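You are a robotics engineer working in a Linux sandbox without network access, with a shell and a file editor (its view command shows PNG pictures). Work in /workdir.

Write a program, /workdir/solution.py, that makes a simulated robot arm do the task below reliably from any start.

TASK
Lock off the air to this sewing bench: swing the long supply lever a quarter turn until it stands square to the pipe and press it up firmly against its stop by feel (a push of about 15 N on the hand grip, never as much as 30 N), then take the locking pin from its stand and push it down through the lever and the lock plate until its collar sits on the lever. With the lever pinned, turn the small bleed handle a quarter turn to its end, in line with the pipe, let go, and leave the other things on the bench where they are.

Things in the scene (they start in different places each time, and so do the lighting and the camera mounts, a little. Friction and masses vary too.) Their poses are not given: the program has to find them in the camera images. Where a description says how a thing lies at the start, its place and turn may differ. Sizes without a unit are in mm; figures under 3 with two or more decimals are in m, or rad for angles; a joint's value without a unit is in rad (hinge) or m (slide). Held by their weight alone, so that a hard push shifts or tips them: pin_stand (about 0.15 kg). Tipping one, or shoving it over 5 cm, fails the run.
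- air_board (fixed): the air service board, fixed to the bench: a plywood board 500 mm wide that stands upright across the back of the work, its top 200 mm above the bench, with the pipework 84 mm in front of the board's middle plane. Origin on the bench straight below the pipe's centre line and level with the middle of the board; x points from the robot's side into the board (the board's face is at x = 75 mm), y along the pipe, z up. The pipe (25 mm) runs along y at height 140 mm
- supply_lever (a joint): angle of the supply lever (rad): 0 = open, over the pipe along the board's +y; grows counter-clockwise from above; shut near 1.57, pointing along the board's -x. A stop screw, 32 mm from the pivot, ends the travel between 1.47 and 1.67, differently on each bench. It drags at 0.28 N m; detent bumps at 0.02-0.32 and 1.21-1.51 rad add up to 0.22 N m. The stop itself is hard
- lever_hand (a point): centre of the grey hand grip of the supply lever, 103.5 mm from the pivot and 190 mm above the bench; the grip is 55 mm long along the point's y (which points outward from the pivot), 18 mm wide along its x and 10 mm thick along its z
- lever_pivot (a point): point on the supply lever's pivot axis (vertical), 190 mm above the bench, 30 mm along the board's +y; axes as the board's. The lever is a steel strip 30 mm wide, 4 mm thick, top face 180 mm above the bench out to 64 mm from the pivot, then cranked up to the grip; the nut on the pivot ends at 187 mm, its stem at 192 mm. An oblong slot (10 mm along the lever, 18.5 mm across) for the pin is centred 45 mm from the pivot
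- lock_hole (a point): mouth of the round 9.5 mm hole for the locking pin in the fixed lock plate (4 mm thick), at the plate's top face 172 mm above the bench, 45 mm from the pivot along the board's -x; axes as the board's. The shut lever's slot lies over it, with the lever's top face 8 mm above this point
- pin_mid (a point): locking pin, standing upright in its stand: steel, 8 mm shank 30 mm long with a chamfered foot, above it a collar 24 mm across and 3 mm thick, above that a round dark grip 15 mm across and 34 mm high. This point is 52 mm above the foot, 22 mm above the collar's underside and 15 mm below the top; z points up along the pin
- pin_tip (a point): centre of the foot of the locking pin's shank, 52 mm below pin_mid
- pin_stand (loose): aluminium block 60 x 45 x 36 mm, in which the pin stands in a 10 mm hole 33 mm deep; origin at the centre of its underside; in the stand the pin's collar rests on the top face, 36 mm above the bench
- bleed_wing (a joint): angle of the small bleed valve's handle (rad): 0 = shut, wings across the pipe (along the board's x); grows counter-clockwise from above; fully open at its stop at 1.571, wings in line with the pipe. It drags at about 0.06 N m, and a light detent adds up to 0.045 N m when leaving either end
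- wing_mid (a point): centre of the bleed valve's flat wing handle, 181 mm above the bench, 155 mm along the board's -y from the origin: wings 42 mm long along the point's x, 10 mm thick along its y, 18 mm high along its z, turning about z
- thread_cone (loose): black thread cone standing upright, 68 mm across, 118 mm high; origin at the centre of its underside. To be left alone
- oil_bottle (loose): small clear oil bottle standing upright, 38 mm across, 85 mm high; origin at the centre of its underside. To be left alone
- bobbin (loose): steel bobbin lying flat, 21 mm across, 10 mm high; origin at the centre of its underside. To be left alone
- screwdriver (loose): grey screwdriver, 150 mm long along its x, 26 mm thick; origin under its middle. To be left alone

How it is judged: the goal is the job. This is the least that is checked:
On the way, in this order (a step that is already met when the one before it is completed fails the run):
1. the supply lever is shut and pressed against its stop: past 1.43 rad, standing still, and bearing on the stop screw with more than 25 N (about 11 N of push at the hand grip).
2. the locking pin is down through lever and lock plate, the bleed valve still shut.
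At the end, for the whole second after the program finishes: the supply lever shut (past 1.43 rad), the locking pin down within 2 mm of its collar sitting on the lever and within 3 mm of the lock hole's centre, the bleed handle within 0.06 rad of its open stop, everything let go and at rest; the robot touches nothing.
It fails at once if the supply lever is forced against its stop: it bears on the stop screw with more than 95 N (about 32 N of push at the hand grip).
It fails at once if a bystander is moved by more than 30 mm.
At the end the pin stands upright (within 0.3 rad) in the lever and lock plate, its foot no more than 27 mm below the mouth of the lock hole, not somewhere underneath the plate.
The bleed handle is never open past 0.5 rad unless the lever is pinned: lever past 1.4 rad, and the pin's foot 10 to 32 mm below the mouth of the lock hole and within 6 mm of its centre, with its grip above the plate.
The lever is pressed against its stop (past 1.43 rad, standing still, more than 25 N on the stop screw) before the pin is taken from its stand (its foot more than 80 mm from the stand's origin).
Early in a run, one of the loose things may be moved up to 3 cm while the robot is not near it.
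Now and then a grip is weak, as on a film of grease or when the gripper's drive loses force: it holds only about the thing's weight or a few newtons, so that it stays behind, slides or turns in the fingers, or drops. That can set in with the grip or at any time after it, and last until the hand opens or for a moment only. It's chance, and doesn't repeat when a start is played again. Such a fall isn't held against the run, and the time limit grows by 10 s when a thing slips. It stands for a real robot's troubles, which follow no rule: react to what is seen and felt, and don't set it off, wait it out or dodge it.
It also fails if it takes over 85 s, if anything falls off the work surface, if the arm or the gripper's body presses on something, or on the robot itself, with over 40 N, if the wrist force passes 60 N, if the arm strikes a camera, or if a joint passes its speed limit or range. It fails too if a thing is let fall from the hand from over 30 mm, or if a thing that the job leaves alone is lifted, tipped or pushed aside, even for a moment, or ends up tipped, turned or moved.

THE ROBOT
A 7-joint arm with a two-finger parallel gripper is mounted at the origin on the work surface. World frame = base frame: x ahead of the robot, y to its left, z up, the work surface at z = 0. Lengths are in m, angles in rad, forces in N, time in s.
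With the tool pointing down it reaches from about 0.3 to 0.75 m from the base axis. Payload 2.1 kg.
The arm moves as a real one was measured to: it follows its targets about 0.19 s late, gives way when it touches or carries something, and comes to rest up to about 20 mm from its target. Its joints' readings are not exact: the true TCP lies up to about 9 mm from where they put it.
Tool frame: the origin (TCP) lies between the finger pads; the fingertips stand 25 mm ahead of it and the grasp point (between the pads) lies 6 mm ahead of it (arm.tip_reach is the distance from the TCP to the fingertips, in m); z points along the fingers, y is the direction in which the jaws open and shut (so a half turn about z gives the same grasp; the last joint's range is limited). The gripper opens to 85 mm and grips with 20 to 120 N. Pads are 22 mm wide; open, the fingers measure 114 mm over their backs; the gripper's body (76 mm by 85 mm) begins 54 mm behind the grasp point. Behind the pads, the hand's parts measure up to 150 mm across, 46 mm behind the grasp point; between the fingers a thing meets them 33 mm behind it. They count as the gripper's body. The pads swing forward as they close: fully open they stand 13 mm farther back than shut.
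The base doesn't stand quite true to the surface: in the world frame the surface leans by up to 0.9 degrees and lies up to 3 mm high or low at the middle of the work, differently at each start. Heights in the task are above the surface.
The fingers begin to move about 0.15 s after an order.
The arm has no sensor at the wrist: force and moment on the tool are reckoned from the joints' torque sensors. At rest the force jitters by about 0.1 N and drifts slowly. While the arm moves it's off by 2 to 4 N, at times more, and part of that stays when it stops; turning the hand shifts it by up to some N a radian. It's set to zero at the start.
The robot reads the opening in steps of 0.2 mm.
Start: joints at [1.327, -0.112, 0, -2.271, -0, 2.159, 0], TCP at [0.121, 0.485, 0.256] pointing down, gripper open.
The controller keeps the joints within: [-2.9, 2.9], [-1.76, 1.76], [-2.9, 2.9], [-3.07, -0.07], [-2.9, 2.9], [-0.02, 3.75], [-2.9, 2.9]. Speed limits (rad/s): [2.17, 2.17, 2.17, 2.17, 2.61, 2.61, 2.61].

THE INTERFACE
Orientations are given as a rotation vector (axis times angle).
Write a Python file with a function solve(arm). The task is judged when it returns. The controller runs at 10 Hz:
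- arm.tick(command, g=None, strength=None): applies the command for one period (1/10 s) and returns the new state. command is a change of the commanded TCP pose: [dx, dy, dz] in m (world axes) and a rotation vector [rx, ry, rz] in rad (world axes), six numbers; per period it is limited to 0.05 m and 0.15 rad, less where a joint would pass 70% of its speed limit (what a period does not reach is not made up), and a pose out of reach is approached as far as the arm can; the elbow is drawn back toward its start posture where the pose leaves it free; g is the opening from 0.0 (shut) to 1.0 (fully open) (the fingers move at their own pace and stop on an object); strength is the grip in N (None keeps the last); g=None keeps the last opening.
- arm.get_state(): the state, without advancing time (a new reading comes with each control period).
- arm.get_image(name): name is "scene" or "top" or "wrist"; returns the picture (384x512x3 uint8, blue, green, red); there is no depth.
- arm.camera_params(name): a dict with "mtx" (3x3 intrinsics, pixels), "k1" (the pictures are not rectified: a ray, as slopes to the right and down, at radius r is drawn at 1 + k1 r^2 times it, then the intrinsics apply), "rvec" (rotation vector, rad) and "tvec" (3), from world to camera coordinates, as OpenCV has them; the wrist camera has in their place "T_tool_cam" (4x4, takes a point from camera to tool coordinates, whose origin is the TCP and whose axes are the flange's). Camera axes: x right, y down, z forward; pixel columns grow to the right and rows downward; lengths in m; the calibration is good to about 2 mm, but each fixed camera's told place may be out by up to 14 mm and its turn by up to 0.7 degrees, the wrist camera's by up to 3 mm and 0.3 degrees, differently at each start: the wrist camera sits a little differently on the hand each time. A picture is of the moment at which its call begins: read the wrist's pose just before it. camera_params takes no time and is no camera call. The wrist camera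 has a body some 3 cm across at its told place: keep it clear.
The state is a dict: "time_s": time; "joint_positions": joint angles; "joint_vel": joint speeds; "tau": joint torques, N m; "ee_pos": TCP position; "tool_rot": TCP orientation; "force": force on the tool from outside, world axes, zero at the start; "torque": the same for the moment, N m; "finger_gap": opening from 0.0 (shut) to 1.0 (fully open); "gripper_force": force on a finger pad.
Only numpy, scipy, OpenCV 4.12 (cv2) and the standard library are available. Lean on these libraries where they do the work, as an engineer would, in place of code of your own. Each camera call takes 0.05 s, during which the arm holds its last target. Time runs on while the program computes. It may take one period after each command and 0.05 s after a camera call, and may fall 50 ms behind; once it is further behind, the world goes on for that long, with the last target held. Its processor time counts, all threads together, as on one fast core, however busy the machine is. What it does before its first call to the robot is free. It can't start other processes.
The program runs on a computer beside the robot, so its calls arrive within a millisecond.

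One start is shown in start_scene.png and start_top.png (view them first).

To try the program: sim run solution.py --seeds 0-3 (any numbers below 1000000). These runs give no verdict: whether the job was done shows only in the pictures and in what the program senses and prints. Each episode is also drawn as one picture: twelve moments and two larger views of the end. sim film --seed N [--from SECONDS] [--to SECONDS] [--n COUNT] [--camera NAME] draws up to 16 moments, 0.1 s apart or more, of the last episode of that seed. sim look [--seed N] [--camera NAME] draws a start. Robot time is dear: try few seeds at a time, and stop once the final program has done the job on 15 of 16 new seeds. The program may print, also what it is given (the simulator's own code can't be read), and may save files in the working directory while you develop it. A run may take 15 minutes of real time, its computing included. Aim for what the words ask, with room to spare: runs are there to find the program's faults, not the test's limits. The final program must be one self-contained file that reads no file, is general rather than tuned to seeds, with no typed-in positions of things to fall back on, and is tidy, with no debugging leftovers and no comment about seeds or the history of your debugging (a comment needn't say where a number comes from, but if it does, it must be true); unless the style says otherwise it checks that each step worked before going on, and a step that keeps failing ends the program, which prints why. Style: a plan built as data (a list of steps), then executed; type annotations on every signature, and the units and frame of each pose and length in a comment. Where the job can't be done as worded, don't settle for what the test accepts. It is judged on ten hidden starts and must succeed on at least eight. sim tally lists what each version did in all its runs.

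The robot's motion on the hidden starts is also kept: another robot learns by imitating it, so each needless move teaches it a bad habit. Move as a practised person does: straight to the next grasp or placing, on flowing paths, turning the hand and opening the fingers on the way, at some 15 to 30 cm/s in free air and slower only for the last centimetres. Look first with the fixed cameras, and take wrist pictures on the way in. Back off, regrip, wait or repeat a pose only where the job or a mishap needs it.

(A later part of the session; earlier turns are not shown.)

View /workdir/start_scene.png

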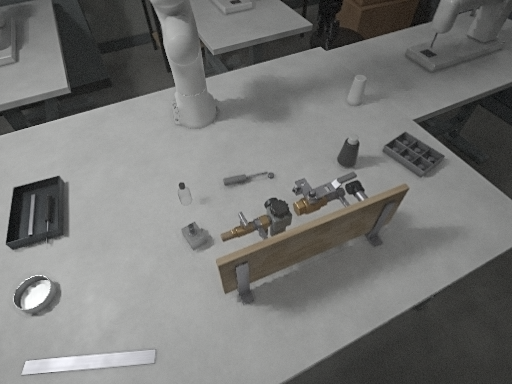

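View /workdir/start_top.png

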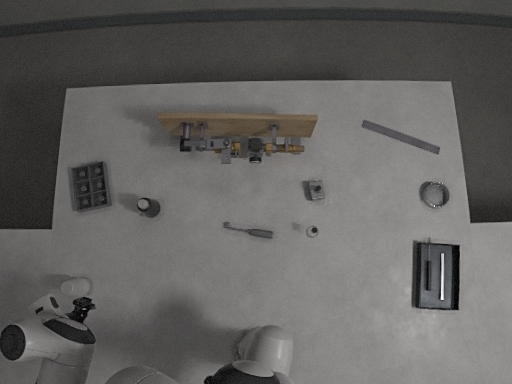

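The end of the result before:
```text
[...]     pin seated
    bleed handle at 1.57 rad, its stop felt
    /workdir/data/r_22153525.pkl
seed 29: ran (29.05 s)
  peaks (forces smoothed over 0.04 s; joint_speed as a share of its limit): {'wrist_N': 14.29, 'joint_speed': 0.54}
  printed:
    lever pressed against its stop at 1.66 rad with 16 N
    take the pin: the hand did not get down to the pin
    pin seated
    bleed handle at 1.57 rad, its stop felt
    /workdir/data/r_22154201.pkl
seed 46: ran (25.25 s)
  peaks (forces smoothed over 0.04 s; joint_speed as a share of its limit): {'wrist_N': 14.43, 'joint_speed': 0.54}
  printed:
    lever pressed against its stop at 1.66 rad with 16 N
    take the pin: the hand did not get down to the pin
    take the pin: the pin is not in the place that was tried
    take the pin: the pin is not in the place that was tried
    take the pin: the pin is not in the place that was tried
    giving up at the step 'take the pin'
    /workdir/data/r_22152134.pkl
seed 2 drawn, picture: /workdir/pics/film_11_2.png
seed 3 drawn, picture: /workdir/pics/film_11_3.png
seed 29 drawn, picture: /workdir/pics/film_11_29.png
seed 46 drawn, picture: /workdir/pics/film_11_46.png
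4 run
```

```bash
cd /workdir/dev; python3 show.py 2134 fti 7 25 | cut -c1-150 | head -130; echo; python3 show.py 3208 t 4 8.2
```

View /tmp/a.png

```text
9.90 stand [ 482.8 -186.1   10.5  596.4   -0.2   -0.1] 0.76 123 [1.13 1.23 2.84]
9.90 stand [ 483.6 -186.8    8.9 1791.5    0.1    0.1] 0.70 126 [1.28 1.37 3.18]
10.15 stand [ 482.3 -186.     8.5  601.6    0.2   -0.5] 0.78 118 [1.08 0.85 2.92]
10.15 stand [ 482.2 -185.7    8.6  667.4   -0.1   -0.2] 0.75 121 [1.04 0.8  2.75]
10.40 stand [ 481.5 -184.8    6.9  609.1    0.3   -0.6] 0.85 133 [0.57 0.33 1.68]
10.65 stand [ 481.5 -183.7    6.1  611.8    0.5   -0.6] 0.70 150 [0.46 0.27 1.24]
10.90 stand [ 482.  -182.2    6.3  616.9    0.5   -0.6] 0.75 170 [0.39 0.2  0.88]
11.15 stand [ 481.9 -181.2    6.7  621.     0.5   -0.6] 0.73 187 [0.34 0.16 0.7 ]
11.40 stand [ 482.3 -180.8    7.   622.6    0.5   -0.7] 0.65 186 [0.33 0.15 0.57]
11.65 stand [ 482.2 -180.5    7.1  624.1    0.5   -0.7] 0.70 177 [0.3  0.14 0.54]
11.90 stand [ 481.9 -180.2    7.2  623.1    0.5   -0.7] 0.71 179 [0.29 0.15 0.54]
12.15 stand [ 481.9 -180.1    7.4  624.4    0.5   -0.7] 0.72 179 [0.28 0.15 0.54]
12.40 stand [ 481.8 -180.1    7.7  625.7    0.4   -0.7] 0.74 178 [0.28 0.14 0.52]
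12.65 stand [ 481.7 -180.1    7.8  626.5    0.4   -0.7] 0.77 178 [0.28 0.14 0.52]
12.90 stand [ 481.6 -180.2    8.   626.4    0.4   -0.7] 0.73 177 [0.28 0.15 0.52]
13.15 stand [ 481.6 -180.1    7.9  626.6    0.4   -0.6] 0.76 177 [0.27 0.14 0.51]
13.40 stand [ 481.6 -180.     8.   627.2    0.4   -0.6] 0.75 177 [0.27 0.14 0.51]
13.65 stand [ 481.6 -180.     8.2  627.2    0.4   -0.6] 0.76 176 [0.27 0.14 0.5 ]
13.90 stand [ 444.3 -170.8    6.3 1335.2    0.5   -0.5] 0.25 230 [0.55 0.22 1.82]
14.15 stand [ 442.2 -169.3    5.9  956.     0.3   -0.5] 0.21 236 [0.42 0.23 1.48]
14.40 stand [ 467.3 -176.5    9.5  991.4    0.4   -0.7] 0.41 198 [0.66 0.21 1.43]
14.40 stand [ 444.9 -173.1    7.7 1362.2    0.3   -0.6] 0.28 219 [0.58 0.26 2.25]
14.65 stand [ 443.9 -175.2    7.7 1342.7    0.5   -0.6] 0.28 200 [0.52 0.3  2.45]
14.65 stand [ 481.6 -181.5    7.2 1981.     0.6   -0.5] 0.48 198 [0.73 0.28 1.61]
14.90 stand [ 464.6 -178.6   10.2 1711.7    0.4   -0.6] 0.36 204 [0.59 0.25 1.55]
14.90 stand [ 448.3 -170.1    3.8 1228.9    0.4   -0.6] 0.28 200 [0.68 0.32 2.34]
15.15 stand [ 467.9 -175.7    9.9  979.5    0.4   -0.6] 0.40 195 [0.64 0.24 1.57]
15.15 stand [ 442.9 -174.5    8.8 1376.9    0.4   -0.6] 0.29 207 [0.55 0.28 2.35]
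15.40 stand [ 465.5 -178.6    7.4 1833.5    0.5   -0.5] 0.34 208 [0.65 0.24 1.56]
15.40 stand [ 445.9 -171.3    7.2 1297.8    0.3   -0.6] 0.24 207 [0.57 0.29 2.  ]
18.15 stand [508.8 276.3  10.4  98.9   0.    0. ] 0.23 122 [1.63 0.84 3.53]
18.40 stand [475.6 306.   11.4 781.7   0.1  -0. ] 0.21 137 [1.57 0.69 4.  ]
18.65 stand [472.2 270.2  12.8 126.7  -0.3  -0.1] 0.25 148 [1.55 0.87 3.7 ]
18.65 stand [486.9 304.2   9.1 418.2   0.1  -0.1] 0.28 139 [1.63 0.33 3.36]
18.90 stand [492.9 300.5  10.1 374.    0.1   0.1] 0.23 139 [1.84 0.52 3.79]
18.90 stand [473.7 268.6   9.8  13.6   0.    0. ] 0.22 154 [1.61 1.08 4.05]
19.15 stand [486.1 304.3   8.4   2.6   0.    0. ] 0.24 148 [1.83 0.45 3.94]
19.15 stand [478.5 275.   10.1   0.6   0.   -0. ] 0.16 149 [1.69 1.11 4.72]
19.40 stand [491.7 302.2   9.9 728.7   0.1   0.1] 0.22 136 [1.64 0.49 3.51]
19.40 stand [483.5 304.    8.9 550.4  -0.1   0.1] 0.27 145 [1.42 0.45 3.18]
19.65 stand [492.9 300.6   9.3 715.8   0.1   0.2] 0.25 136 [1.62 0.54 3.57]
19.65 stand [482.5 303.3   9.  503.    0.1  -0.1] 0.31 145 [1.33 0.45 3.11]
22.55 stand [ 394.2 -197.1   10.5  -15.4   -0.    -0. ] 0.21 116 [1.24 1.23 4.55]
22.80 stand [ 395.1 -192.4    9.2    2.1   -0.     0.1] 0.26 111 [1.4  0.62 4.51]
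23.05 stand [ 395.1 -192.6    9.6 -280.     0.1    0.1] 0.25 111 [1.39 0.66 4.48]
23.30 stand [ 399.6 -196.8    9.6  -64.8    0.    -0. ] 0.26 111 [1.33 0.6  4.75]
23.55 stand [ 394.8 -192.2    9.7 -328.4    0.1    0. ] 0.28 112 [1.3  0.59 4.36]
23.80 stand [ 394.8 -192.1    9.3  -37.5    0.     0.1] 0.24 111 [1.37 0.62 4.54]
7.00 shut_l [428.    0.1 203.7] [0.043 0.005 0.006] [-0.8 -3.7  0.4 42.1] [ 3.8  3.  -1.1] -0.02 g22.6 1 p3.0
7.10 shut_l [428.   -2.2 203.8] [0.064 0.004 0.006] [-0.7 -3.1  0.3 38. ] [ 3.7  2.9 -1. ] -0.02 g22.6 1 p3.0
7.20 shut_l [428.   -3.9 203.9] [0.082 0.004 0.005] [-0.4 -3.6  0.3 40.3] [ 4.5  3.1 -1. ] -0.01 g22.6 1 p3.0
7.30 shut_l [428.1  -5.6 204. ] [0.102 0.004 0.004] [-0.1 -4.2  0.2 43.2] [ 3.9  3.  -0. ] -0.04 g22.6 1 p3.0
7.40 shut_l [428.1  -7.6 204. ] [0.123 0.004 0.003] [ 0.2 -4.3  0.2 42.7] [4.6 3.6 0.3] -0.03 g22.6 1 p3.0
7.50 shut_l [428.2  -8.7 204.2] [0.145 0.003 0.003] [ 0.4 -5.1  0.1 39.6] [ 5.3  4.9 -0.9] -0.07 g22.6 2 p3.0
7.60 shut_l [428.3  -8.6 204.3] [0.166 0.002 0.002] [ 0.6 -6.9 -0.  34.3] [ 5.4  5.7 -4.1] -0.15 g22.6 3 p3.0
7.70 shut_l [428.5  -8.5 204.4] [0.185 0.002 0.002] [ 0.6 -8.1 -0.1 27.7] [ 4.6  7.  -3.3] -0.20 g22.6 3 p5.0
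7.80 shut_l [428.6  -8.6 204.4] [0.198 0.001 0.004] [ 0.6 -8.8 -0.  21.2] [ 5.2  9.2 -3.2] -0.20 g22.6 4 p6.9
7.90 shut_l [428.7  -8.7 204.4] [0.208 0.    0.006] [ 0.6 -8.9 -0.  14. ] [ 5.5 10.7 -4.8] -0.25 g22.6 5 p8.3
8.00 shut_l [428.8  -8.8 204.3] [ 0.213 -0.     0.007] [ 0.6 -8.8 -0.   8.8] [ 4.6 12.3 -3.7] -0.23 g22.6 6 p9.1
8.10 shut_l [428.8  -8.8 204.3] [ 0.215 -0.001  0.008] [ 0.6 -8.8 -0.   7.4] [ 4.9 12.9 -3.6] -0.24 g22.6 6 p9.6
8.20 shut_l [428.8  -8.9 204.3] [ 0.216 -0.001  0.009] [ 0.6 -8.8 -0.   7.6] [ 4.5 13.6 -3.7] -0.23 g22.6 6 p10.0
8.30 shut_l [428.8  -8.9 204.3] [ 0.216 -0.001  0.01 ] [ 0.6 -8.9  0.   8. ] [ 4.4 13.8 -3.5] -0.26 g22.6 6 p10.2
8.40 shut_l [428.8  -8.9 204.3] [ 0.216 -0.001  0.01 ] [ 0.6 -8.9  0.   8. ] [ 4.3 14.  -3.5] -0.24 g22.6 6 p10.2
8.50 shut_l [428.8  -8.9 204.3] [ 0.217 -0.001  0.01 ] [ 0.6 -8.9  0.   8. ] [ 4.6 13.9 -3.3] -0.23 g22.6 6 p10.3
8.60 shut_l [428.8  -8.9 204.3] [ 0.216 -0.001  0.01 ] [-0.  -0.1  0.   0.1] [ 3.9 12.8 -3.5] -0.19 g22.6 6 p9.4
8.70 shut_l [428.8  -8.6 204.4] [ 0.213 -0.001  0.012] [ 0.  -0.3 -0.   3.9] [ 3.2  7.2 -4.2] -0.15 g22.6 3 p3.1
8.80 shut_l [428.8  -8.1 204.4] [ 0.212 -0.001  0.012] [-0.  -0.8 -0.1  4.4] [ 1.6  2.6 -2.6] -0.09 g22.6 1 p0.0
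8.90 shut_l [428.8  -7.8 204.5] [ 0.213 -0.001  0.009] [-0.1 -1.1 -0.2  3.1] [1.2 0.5 1. ] 0.01 g28.4 0 p0.0
9.00 shut_l [428.8  -8.6 204.6] [ 0.212 -0.001  0.008] [-0.1 -0.4 -0.3  4.5] [1.3 0.6 1. ] 0.04 g43.2 0 p0.0
9.10 take_p [428.8  -9.5 204.6] [ 0.21  -0.001  0.007] [-0.1  0.6  3.4  6.4] [2.2 0.5 0.5] 0.03 g44.9 0 p0.0
9.20 take_p [429.1  -9.9 205.2] [ 0.21  -0.001  0.006] [-0.3  0.9 10.2  6.9] [2.1 1.  1. ] 0.06 g44.9 0 p0.0
9.30 take_p [429.4  -9.6 208.5] [ 0.211 -0.001  0.005] [-0.6  0.6 16.2  5.6] [ 1.3  0.  -0.5] 0.01 g44.9 0 p0.0
9.40 take_p [429.8  -9.2 215.4] [0.212 0.001 0.004] [ 0.9 -5.9 18.6 -2.1] [ 1.4  0.  -1.2] -0.01 g44.9 0 p0.0
9.50 take_p [430.8 -11.  224.9] [0.212 0.    0.004] [  3.2 -14.5  14.7 -11.7] [ 1.2  1.1 -0.5] 0.02 g44.9 0 p0.0
9.60 take_p [432.7 -17.  234.9] [ 0.209 -0.004  0.004] [  6.3 -24.7   4.5 -25.8] [1.3 1.3 0.9] 0.03 g44.9 0 p0.0
9.70 take_p [435.8 -27.6 241.4] [ 0.2   -0.009  0.003] [ 10.  -36.1  -6.7 -38.3] [1.6 1.7 0.3] 0.07 g44.9 0 p0.0
9.80 take_p [438.9 -43.6 242.7] [ 0.183 -0.013  0.005] [ 13.6 -41.8 -14.8 -43.6] [1.5 0.9 1.4] 0.01 g44.9 0 p0.0
9.90 take_p [442.9 -64.4 239.2] [ 0.162 -0.016  0.006] [ 16.9 -44.2 -20.6 -46.1] [0.9 0.7 1.1] 0.03 g44.9 0 p0.0
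10.05 take_p [450.6 -98.2 228.1] [ 0.13  -0.017  0.004] [ 20.1 -45.6 -23.3 -49.7] [1.3 0.3 0.1] 0.04 g44.9 0 p0.0
10.15 take_p [ 456.7 -119.3  219.4] [ 0.11  -0.015 -0.001] [ 19.2 -41.1 -21.2 -46.1] [1.8 0.8 0.9] 0.02 g44.9 0 p0.0
10.30 take_p [ 465.6 -151.7  205.4] [ 0.076 -0.01  -0.   ] [ 15.1 -24.8 -23.2 -26.7] [ 2.1 -0.7  0.2] 0.04 g44.9 0 p0.0
10.40 take_p [ 470.7 -166.5  195.9] [ 0.059 -0.009  0.002] [ 10.2 -11.3 -25.  -10.4] [ 2.6 -0.5  0.9] 0.04 g44.9 0 p0.0
10.55 take_p [ 474.  -177.7  176.7] [ 0.049 -0.007  0.002] [  7.3  -2.9 -33.    0. ] [ 1.6 -0.9  0.2] -0.01 g44.9 0 p0.0
10.65 take_p [ 476.2 -179.8  163.5] [ 0.047 -0.008  0.001] [  5.2  -2.3 -35.6   1.6] [2.  0.7 2.2] 0.08 g44.9 0 p0.0
10.80 take_p [ 477.7 -181.7  138.6] [ 0.048 -0.006 -0.   ] [  3.7  -1.9 -31.3   1.3] [ 1.4 -0.8  1. ] -0.03 g44.9 0 p0.0
10.90 take_p [ 478.  -182.7  123.2] [ 0.048 -0.005 -0.001] [  3.4  -1.1 -24.1   1.3] [0.8 0.5 0.4] 0.04 g44.9 0 p0.0
11.05 take_p [ 477.7 -183.5  103. ] [ 0.048 -0.    -0.002] [  3.9   0.3 -17.9   0.5] [ 1.7  0.5 -0.3] 0.06 g44.9 0 p0.0
11.15 take_p [ 478.1 -183.2   93.7] [ 0.049  0.001 -0.003] [  3.6   0.4 -16.    0.2] [2.2 0.  1.2] 0.03 g44.9 0 p0.0
11.30 take_p [ 478.8 -182.    81.6] [ 0.05   0.001 -0.004] [  3.2   0.2 -12.3  -0.9] [1.8 0.2 0.2] 0.04 g44.9 0 p0.0
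11.40 take_p [ 478.7 -181.4   75.5] [ 0.05   0.002 -0.004] [ 3.2 -0.1 -6.6 -1. ] [0.6 0.4 1.5] 0.06 g44.9 0 p0.0
11.55 take_p [ 478.3 -181.5   69.2] [ 0.05   0.004 -0.004] [ 3.8  0.4 -0.4 -1. ] [2.1 0.5 0.7] 0.05 g44.9 0 p0.0
11.65 take_p [ 478.4 -181.8   68.2] [ 0.049  0.006 -0.003] [ 3.8  0.9  0.7 -0.3] [-0.   1.   0.8] 0.10 g44.9 0 p0.0
11.80 take_p [ 478.6 -182.6   68.4] [ 0.048  0.005 -0.003] [3.7 1.9 0.6 1.3] [-0.1 -0.  -0. ] 0.05 g44.9 0 p0.0
11.90 take_p [ 478.6 -182.6   68.4] [ 0.047  0.005 -0.003] [3.6 2.  0.6 1.4] [-0.3 -0.4  0.6] 0.03 g44.9 0 p0.0
12.05 take_p [ 478.5 -182.3   68.4] [ 0.047  0.006 -0.001] [3.6 2.  0.7 1.7] [-1.5 -0.2  0.9] 0.05 g44.9 0 p0.0
12.15 take_p [ 478.4 -182.2   68.4] [0.047 0.006 0.001] [3.7 1.9 0.8 2. ] [-1.5 -0.5  0.9] 0.02 g44.9 0 p0.0
12.30 take_p [ 478.3 -181.9   68.3] [0.045 0.007 0.003] [3.6 1.8 1.  3.8] [-1.2  0.4 -0.1] 0.07 g44.9 0 p0.0
12.40 take_p [ 478.2 -181.7   68.3] [0.043 0.007 0.004] [3.6 1.6 1.1 5.4] [-1.7 -0.1  0.4] 0.05 g44.9 0 p0.0
12.55 take_p [ 478.1 -181.4   68.2] [0.04  0.008 0.006] [3.7 1.3 1.3 8.6] [-1.6 -0.1  2. ] 0.05 g44.9 0 p0.0
12.65 take_p [ 478.  -181.2   68.2] [0.039 0.009 0.008] [3.8 1.1 1.4 9.5] [-2.3 -0.4  2.5] 0.03 g44.9 0 p0.0
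12.80 take_p [ 478.  -181.    68.1] [0.039 0.009 0.009] [ 3.7  0.9  1.6 10. ] [-1.6 -0.4  1.8] 0.03 g44.9 0 p0.0
12.90 take_p [ 478.  -181.2   68.1] [0.041 0.009 0.008] [3.7 1.1 1.7 8.3] [-1.8  0.1  1.8] 0.07 g44.9 0 p0.0
13.05 take_p [ 477.8 -181.7   68.1] [0.041 0.011 0.005] [3.9 1.6 1.8 7.8] [-1.9 -0.6  1.4] 0.05 g44.9 0 p0.0
13.15 take_p [ 477.8 -181.6   68. ] [0.041 0.011 0.006] [3.9 1.5 1.9 8.2] [-2.3 -0.5  2.1] 0.03 g44.9 0 p0.0
13.30 take_p [ 477.8 -181.2   67.9] [0.04  0.01  0.009] [3.8 1.1 2.1 8.9] [-1.5 -0.1  2.4] 0.04 g44.9 0 p0.0
13.40 take_p [ 477.9 -181.2   67.8] [0.04 0.01 0.01] [3.7 1.  2.1 9.3] [-2.2  0.1  2.3] 0.05 g44.9 0 p0.0
13.55 take_p [ 477.8 -181.5   67.9] [0.042 0.011 0.007] [3.8 1.4 2.1 7.1] [-2.4 -0.7  2.1] 0.01 g44.9 0 p0.0
13.65 take_p [ 477.7 -181.8   67.9] [0.043 0.012 0.006] [3.9 1.7 2.1 6.2] [-2.  -0.7  1.8] 0.02 g44.9 0 p0.0
13.80  [ 477.7 -181.6   67.8] [0.042 0.011 0.007] [-0.  -0.2  0.1  0.5] [-1.8  0.4  1.2] 0.08 g44.9 0 p0.0
13.90 take_p [ 477.7 -181.7   67.7] [0.041 0.011 0.008] [0.4 0.1 2.9 1.8] [2.2 0.2 0.3] 0.05 g42.1 0 p0.0
14.05 take_p [ 477.7 -182.1   68.3] [0.042 0.012 0.008] [ 1.6  1.1 12.5  2.7] [ 1.  -0.   0.6] 0.06 g44.9 0 p0.0
14.15 take_p [ 477.3 -182.1   70.6] [0.044 0.016 0.008] [ 2.9  1.5 18.4  3.2] [-1.4 -0.5 -1.1] 0.03 g44.9 0 p0.0
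14.30 take_p [ 477.2 -182.2   79.5] [0.045 0.018 0.007] [ 4.1  2.1 18.8  3.7] [-1.3  0.5 -1.1] 0.10 g44.9 0 p0.0
14.40 take_p [ 477.6 -182.3   86.9] [0.046 0.016 0.007] [ 3.9  2.2 12.7  3.2] [-2.  -0.4  0.2] 0.06 g44.9 0 p0.0
14.55 take_p [ 482.2 -181.3   98.1] [0.045 0.002 0.005] [-0.6  1.3  2.1  4.2] [2.3 0.6 0.2] 0.09 g44.9 0 p0.0
14.65 take_p [ 484.5 -180.1  102.1] [ 0.045 -0.003  0.004] [-2.9  0.1 -2.   4.2] [3.6 0.7 1.4] 0.08 g44.9 0 p0.0
14.80 take_p [ 483.7 -179.3  101.7] [ 0.047 -0.002  0.004] [-2.1 -0.8 -1.5  2.1] [ 2.  -0.1  0.6] 0.01 g44.9 0 p0.0
14.90 take_p [ 482.1 -179.2  100.5] [ 0.045 -0.     0.006] [-0.5 -0.8 -0.3  3.4] [ 1.2 -0.4  1.4] -0.02 g44.9 0 p0.0
15.05 take_p [ 481.3 -179.9   99.5] [ 0.043 -0.002  0.006] [ 0.3 -0.1  0.7  5.5] [ 1.3 -0.4 -0.1] -0.00 g44.9 0 p0.0
15.15 take_p [ 481.3 -179.9   99.5] [ 0.043 -0.002  0.006] [ 0.3 -0.1  0.7  5.7] [ 2.3 -0.5  0.2] 0.00 g44.9 0 p0.0
15.30 take_p [ 481.6 -179.3   99.6] [ 0.045 -0.002  0.006] [-0.  -0.7  0.6  4.2] [2.5 0.  0.4] 0.03 g44.9 0 p0.0
15.40 take_p [ 481.6 -179.2   99.6] [ 0.045 -0.002  0.006] [-0.1 -0.9  0.6  3.9] [2.1 0.  0.4] 0.01 g44.9 0 p0.0
15.55 take_p [ 481.5 -179.6   99.5] [ 0.044 -0.003  0.007] [ 0.1 -0.5  0.6  4.9] [1.9 0.1 0.7] 0.03 g44.9 0 p0.0
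15.65  [ 481.3 -179.9   99.5] [ 0.044 -0.002  0.006] [0.2 0.4 0.  0. ] [1.9 0.4 0.2] 0.05 g44.9 0 p0.0
15.75 take_p [ 481.3 -180.    99.5] [ 0.044 -0.003  0.007] [0.2 0.4 6.3 0.3] [1.4 0.3 0.4] 0.04 g42.1 0 p0.0
15.85 take_p [ 481.7 -180.   100.4] [ 0.044 -0.003  0.007] [-0.2  0.5 18.1  0.3] [ 1.7 -0.2 -0.2] 0.02 g44.9 0 p0.0
15.95 take_p [ 482.5 -179.9  105.6] [ 0.045 -0.001  0.009] [-1.   0.3 31.8 -0.6] [ 1.4 -0.1 -0.1] 0.01 g44.9 0 p0.0
16.05 take_p [ 483.9 -179.9  117.3] [0.046 0.003 0.011] [-2.4  0.3 45.3 -1.9] [ 1.5  0.6 -1.9] 0.04 g44.9 0 p0.0
16.15 take_p [ 485.5 -179.9  136.3] [0.046 0.005 0.013] [-4.1  0.4 51.5 -2. ] [ 1.4  0.4 -1.4] 0.04 g44.9 0 p0.0
16.25 take_p [ 486.9 -179.9  161.3] [0.046 0.005 0.015] [-5.5  0.3 49.3 -2. ] [ 2.6 -0.4  0.8] 0.00 g44.9 0 p0.0

4.05 shut_l [598.7 130.5 203.9] [-1.697 -0.018 -0.008] [1.2 3.5 1.8 0.1] [-2.4  0.1 -0.3] 0.04 g49.9 0 p0.0
4.20 shut_l [598.7 131.  203.9] [-1.697 -0.015 -0.009] [0.9 3.2 1.9 0.2] [-3.4  0.7  1.3] 0.01 g49.9 0 p0.0
4.30 shut_l [598.9 131.2 204.3] [-1.696 -0.014 -0.009] [0.6 3.  1.5 0.2] [-2.6  0.6  0.9] -0.01 g49.9 0 p0.0
4.45 shut_l [599.6 131.7 204.8] [-1.696 -0.01  -0.006] [-0.3  2.6  1.1  0.3] [-1.7  1.9  1.4] -0.10 g49.9 0 p0.0
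4.55 shut_l [599.6 131.8 204.9] [-1.697 -0.009 -0.007] [-0.2  2.5  1.   0.4] [-2.2  1.7  1.7] -0.09 g49.9 0 p0.0
4.65 shut_l [599.5 132.3 204.7] [-1.696 -0.007 -0.007] [-0.1  2.   1.1 -0.4] [-2.3  0.8  0.9] -0.01 g44.0 0 p0.0
4.75 shut_l [599.2 133.4 204.6] [-1.694 -0.006 -0.008] [ 0.2  0.9  1.3 -2. ] [-2.6  1.3  0.1] -0.04 g29.3 0 p0.0
4.85 shut_l [598.9 134.4 204.4] [-1.693 -0.005 -0.009] [ 0.5 -0.1  1.5 -3.5] [-2.4  1.   0.2] -0.03 g22.6 0 p0.0
4.95 shut_l [598.8 134.7 204.2] [-1.691 -0.005 -0.009] [-2.5 -0.2  1.6 24.5] [-2.7  0.6  0.3] -0.01 g22.6 0 p5.0
5.05 shut_l [597.6 135.1 203.5] [-1.682 -0.008 -0.01 ] [-7.5 -0.6  2.3 76.1] [-0.1 -0.5  1.6] 0.03 g22.6 1 p7.0
5.15 shut_l [595.4 135.3 203.6] [-1.647 -0.012 -0.008] [-14.5  -1.3   2.3 130.6] [ 0.4 -0.5  1.2] -0.04 g22.6 2 p6.0
5.25 shut_l [591.1 135.4 203.6] [-1.583 -0.014 -0.006] [-22.5  -2.8   2.2 186.7] [ 1.   0.3 -0.5] -0.10 g22.6 2 p5.0
5.35 shut_l [584.4 135.2 203.5] [-1.491 -0.012 -0.005] [-27.8  -5.4   2.3 214.3] [-1.2  1.3  1.1] -0.11 g22.6 1 p4.0
5.45 shut_l [574.5 134.3 203.4] [-1.381 -0.008 -0.006] [-29.4  -8.9   2.4 224.9] [-0.3  1.  -1.4] -0.07 g22.6 1 p3.0
5.55 shut_l [563.6 132.2 203.2] [-1.265 -0.004 -0.006] [-29.4 -12.4   2.6 228.8] [-0.2  1.6 -0.8] -0.09 g22.6 2 p3.0
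5.65 shut_l [552.3 128.8 203. ] [-1.147 -0.002 -0.005] [-28.3 -15.8   2.8 230.1] [-0.3  2.5 -1.3] -0.10 g22.6 2 p3.0
5.75 shut_l [540.9 123.7 202.8] [-1.027  0.001 -0.005] [-26.2 -18.8   3.1 230.5] [-2.   3.1 -2.1] -0.20 g22.6 2 p3.0
5.85 shut_l [529.7 117.  202.6] [-0.907  0.004 -0.005] [-23.2 -21.2   3.3 230.7] [-1.2  3.7 -1.7] -0.18 g22.6 2 p3.0
5.95 shut_l [519.1 108.7 202.4] [-0.787  0.007 -0.004] [-19.8 -22.9   3.6 230.9] [-1.3  3.4 -2.7] -0.13 g22.6 2 p3.0
6.05 shut_l [509.7  99.  202.1] [-0.667  0.009 -0.004] [-16.2 -24.1   3.8 231. ] [-2.9  2.9 -1.7] -0.22 g22.6 2 p3.0
6.15 shut_l [501.7  88.2 201.9] [-0.548  0.009 -0.002] [-12.3 -22.3   4.1 207.9] [-1.8  3.2 -2.5] -0.18 g22.6 2 p3.0
6.25 shut_l [495.1  76.8 201.8] [-0.44   0.01  -0.001] [ -8.2 -17.3   4.3 166.1] [-0.7  2.2 -3.8] -0.18 g22.6 2 p3.0
6.35 shut_l [490.7  66.8 202.2] [-0.353  0.011 -0.   ] [ -4.9 -10.9   3.9 115.4] [-1.6  0.9 -2.7] -0.16 g22.6 1 p3.0
6.45 shut_l [488.1  59.5 203.1] [-0.291  0.011  0.001] [-2.4 -4.2  2.9 60.5] [-2.7  0.8 -2.5] -0.24 g22.6 1 p3.0
6.55 shut_l [486.7  55.9 204.2] [-0.259  0.01   0.002] [-1.2 -1.7  1.9 39.1] [-1.1  0.7 -2.2] -0.16 g22.6 1 p3.0
6.65 shut_l [486.5  55.4 204.9] [-0.241  0.008  0.003] [-1.4 -3.3  1.2 41.6] [-2.2  0.9 -0.9] -0.17 g22.6 1 p3.0
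6.75 shut_l [486.5  54.9 204.9] [-0.223  0.008  0.003] [-1.9 -5.   1.2 44.9] [ 0.2  2.  -2.2] -0.11 g22.6 1 p5.0
6.85 shut_l [486.1  52.8 204.9] [-0.204  0.009  0.004] [-1.9 -5.2  1.2 48.4] [-0.6  2.8 -1.4] -0.15 g22.6 2 p4.0
6.95 shut_l [486.1  52.2 204.9] [-0.182  0.006  0.005] [-2.2 -6.3  1.2 43.2] [-0.2  5.5 -1.7] -0.31 g22.6 3 p3.0
7.05 shut_l [486.3  52.3 205. ] [-0.162  0.005  0.005] [-2.5 -7.4  1.1 32. ] [ 0.8  5.  -3.3] -0.33 g22.6 3 p3.0
7.15 shut_l [486.4  52.4 205. ] [-0.147  0.005  0.005] [-2.7 -8.2  1.1 24.8] [ 2.3  6.8 -4.3] -0.34 g22.6 4 p4.7
7.25 shut_l [486.6  52.3 205.1] [-0.137  0.004  0.005] [-2.9 -8.7  1.1 20.9] [ 0.6  8.5 -4.4] -0.49 g22.6 5 p5.9
7.35 shut_l [486.6  52.2 205. ] [-0.13   0.004  0.005] [-3.  -8.7  1.1 14.3] [ 1.  10.4 -4.4] -0.47 g22.6 6 p6.4
7.45 shut_l [486.7  52.2 205.1] [-0.125  0.003  0.005] [-3.  -8.7  1.1  9.7] [ 1.6 10.5 -4.6] -0.42 g22.6 6 p6.5
7.55 shut_l [486.7  52.3 205. ] [-0.124  0.003  0.005] [-3.1 -8.7  1.1  8. ] [ 1.  10.1 -4.3] -0.45 g22.6 6 p6.6
7.65 shut_l [486.7  52.3 205. ] [-0.123  0.003  0.005] [-3.1 -8.7  1.1  7.4] [ 0.8 10.2 -4. ] -0.45 g22.6 6 p6.8
7.75 shut_l [486.7  52.3 205. ] [-0.122  0.003  0.004] [-3.1 -8.7  1.1  7.1] [ 1.  10.3 -4.3] -0.42 g22.6 6 p7.0
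7.85 shut_l [486.7  52.3 205. ] [-0.122  0.003  0.004] [ 0.  -0.   0.  -0.1] [ 0.7  9.9 -4.2] -0.43 g22.6 6 p9.1
7.95 shut_l [486.7  52.5 205.1] [-0.123  0.003  0.005] [ 0.  -0.2 -0.   0.9] [ 0.9  6.2 -4.2] -0.40 g22.6 4 p3.0
8.05 shut_l [486.7  53.  205.1] [-0.122  0.003  0.005] [ 0.  -0.7 -0.  -0. ] [ 0.8  2.2 -2.4] -0.27 g22.6 2 p0.0
8.15 shut_l [486.6  53.3 205.1] [-0.122  0.003  0.005] [ 0.1 -1.  -0.1 -0.8] [-3.  -0.9  0.2] -0.18 g28.4 0 p0.0
```

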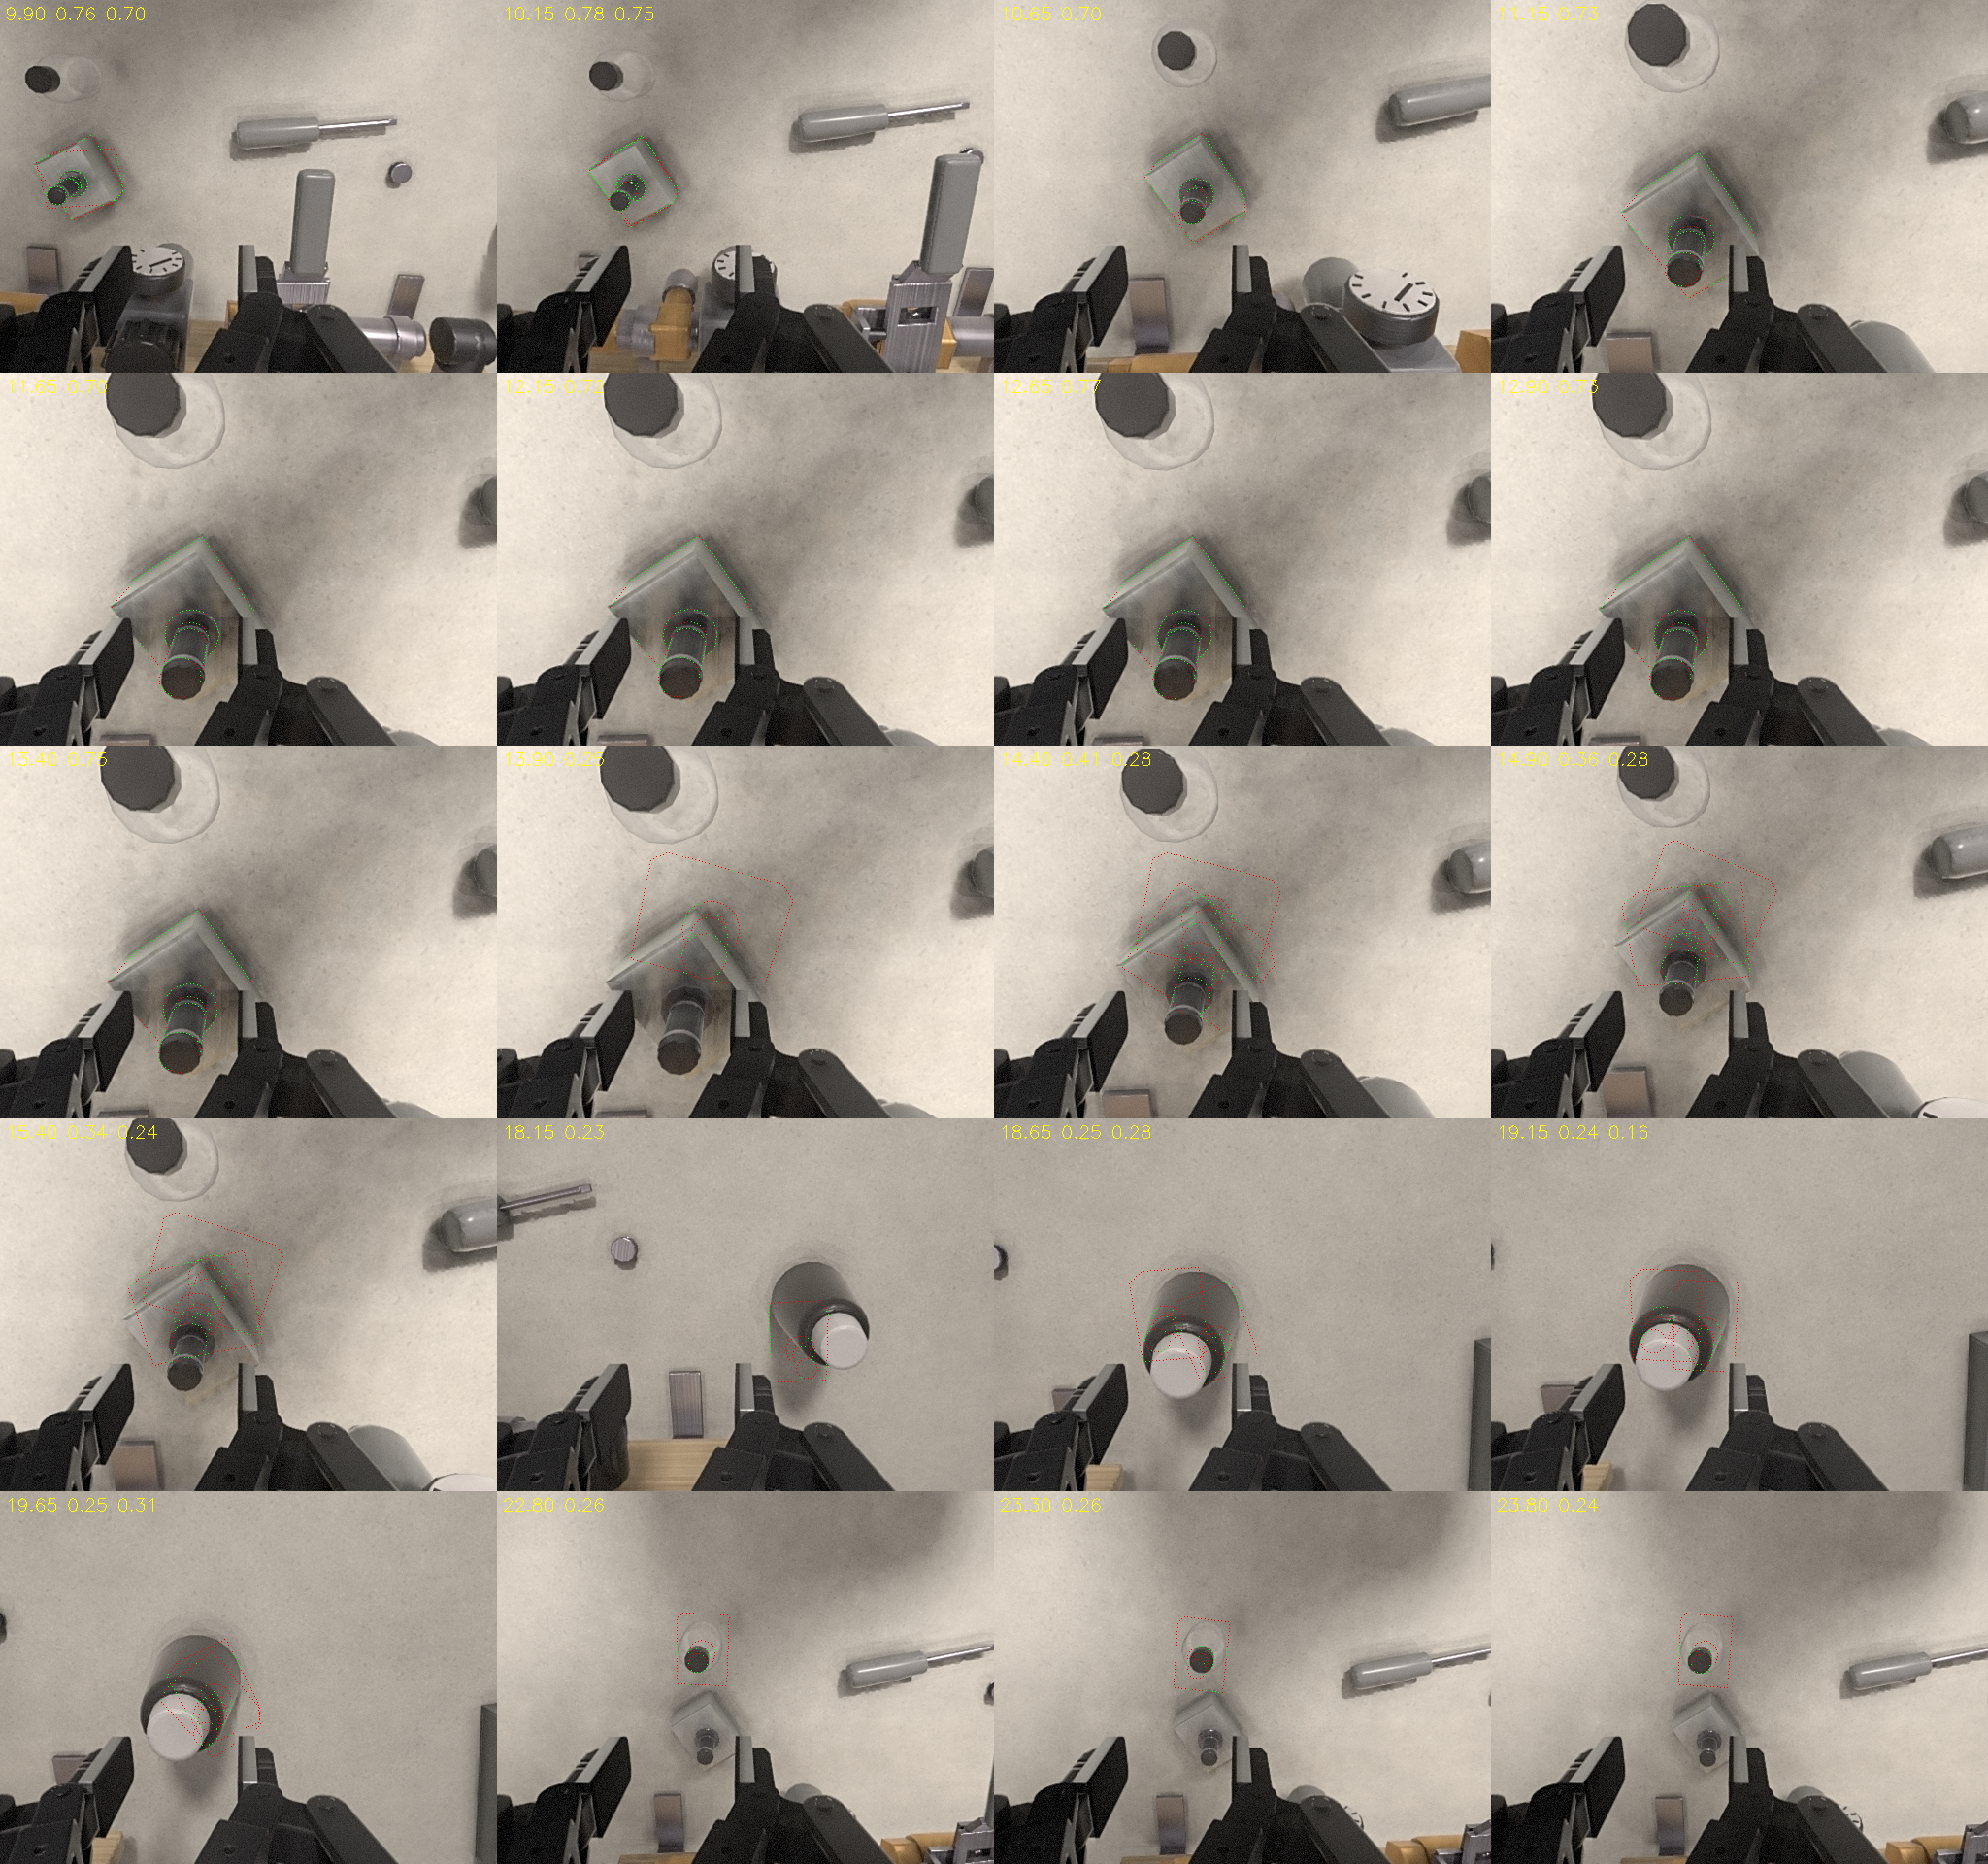

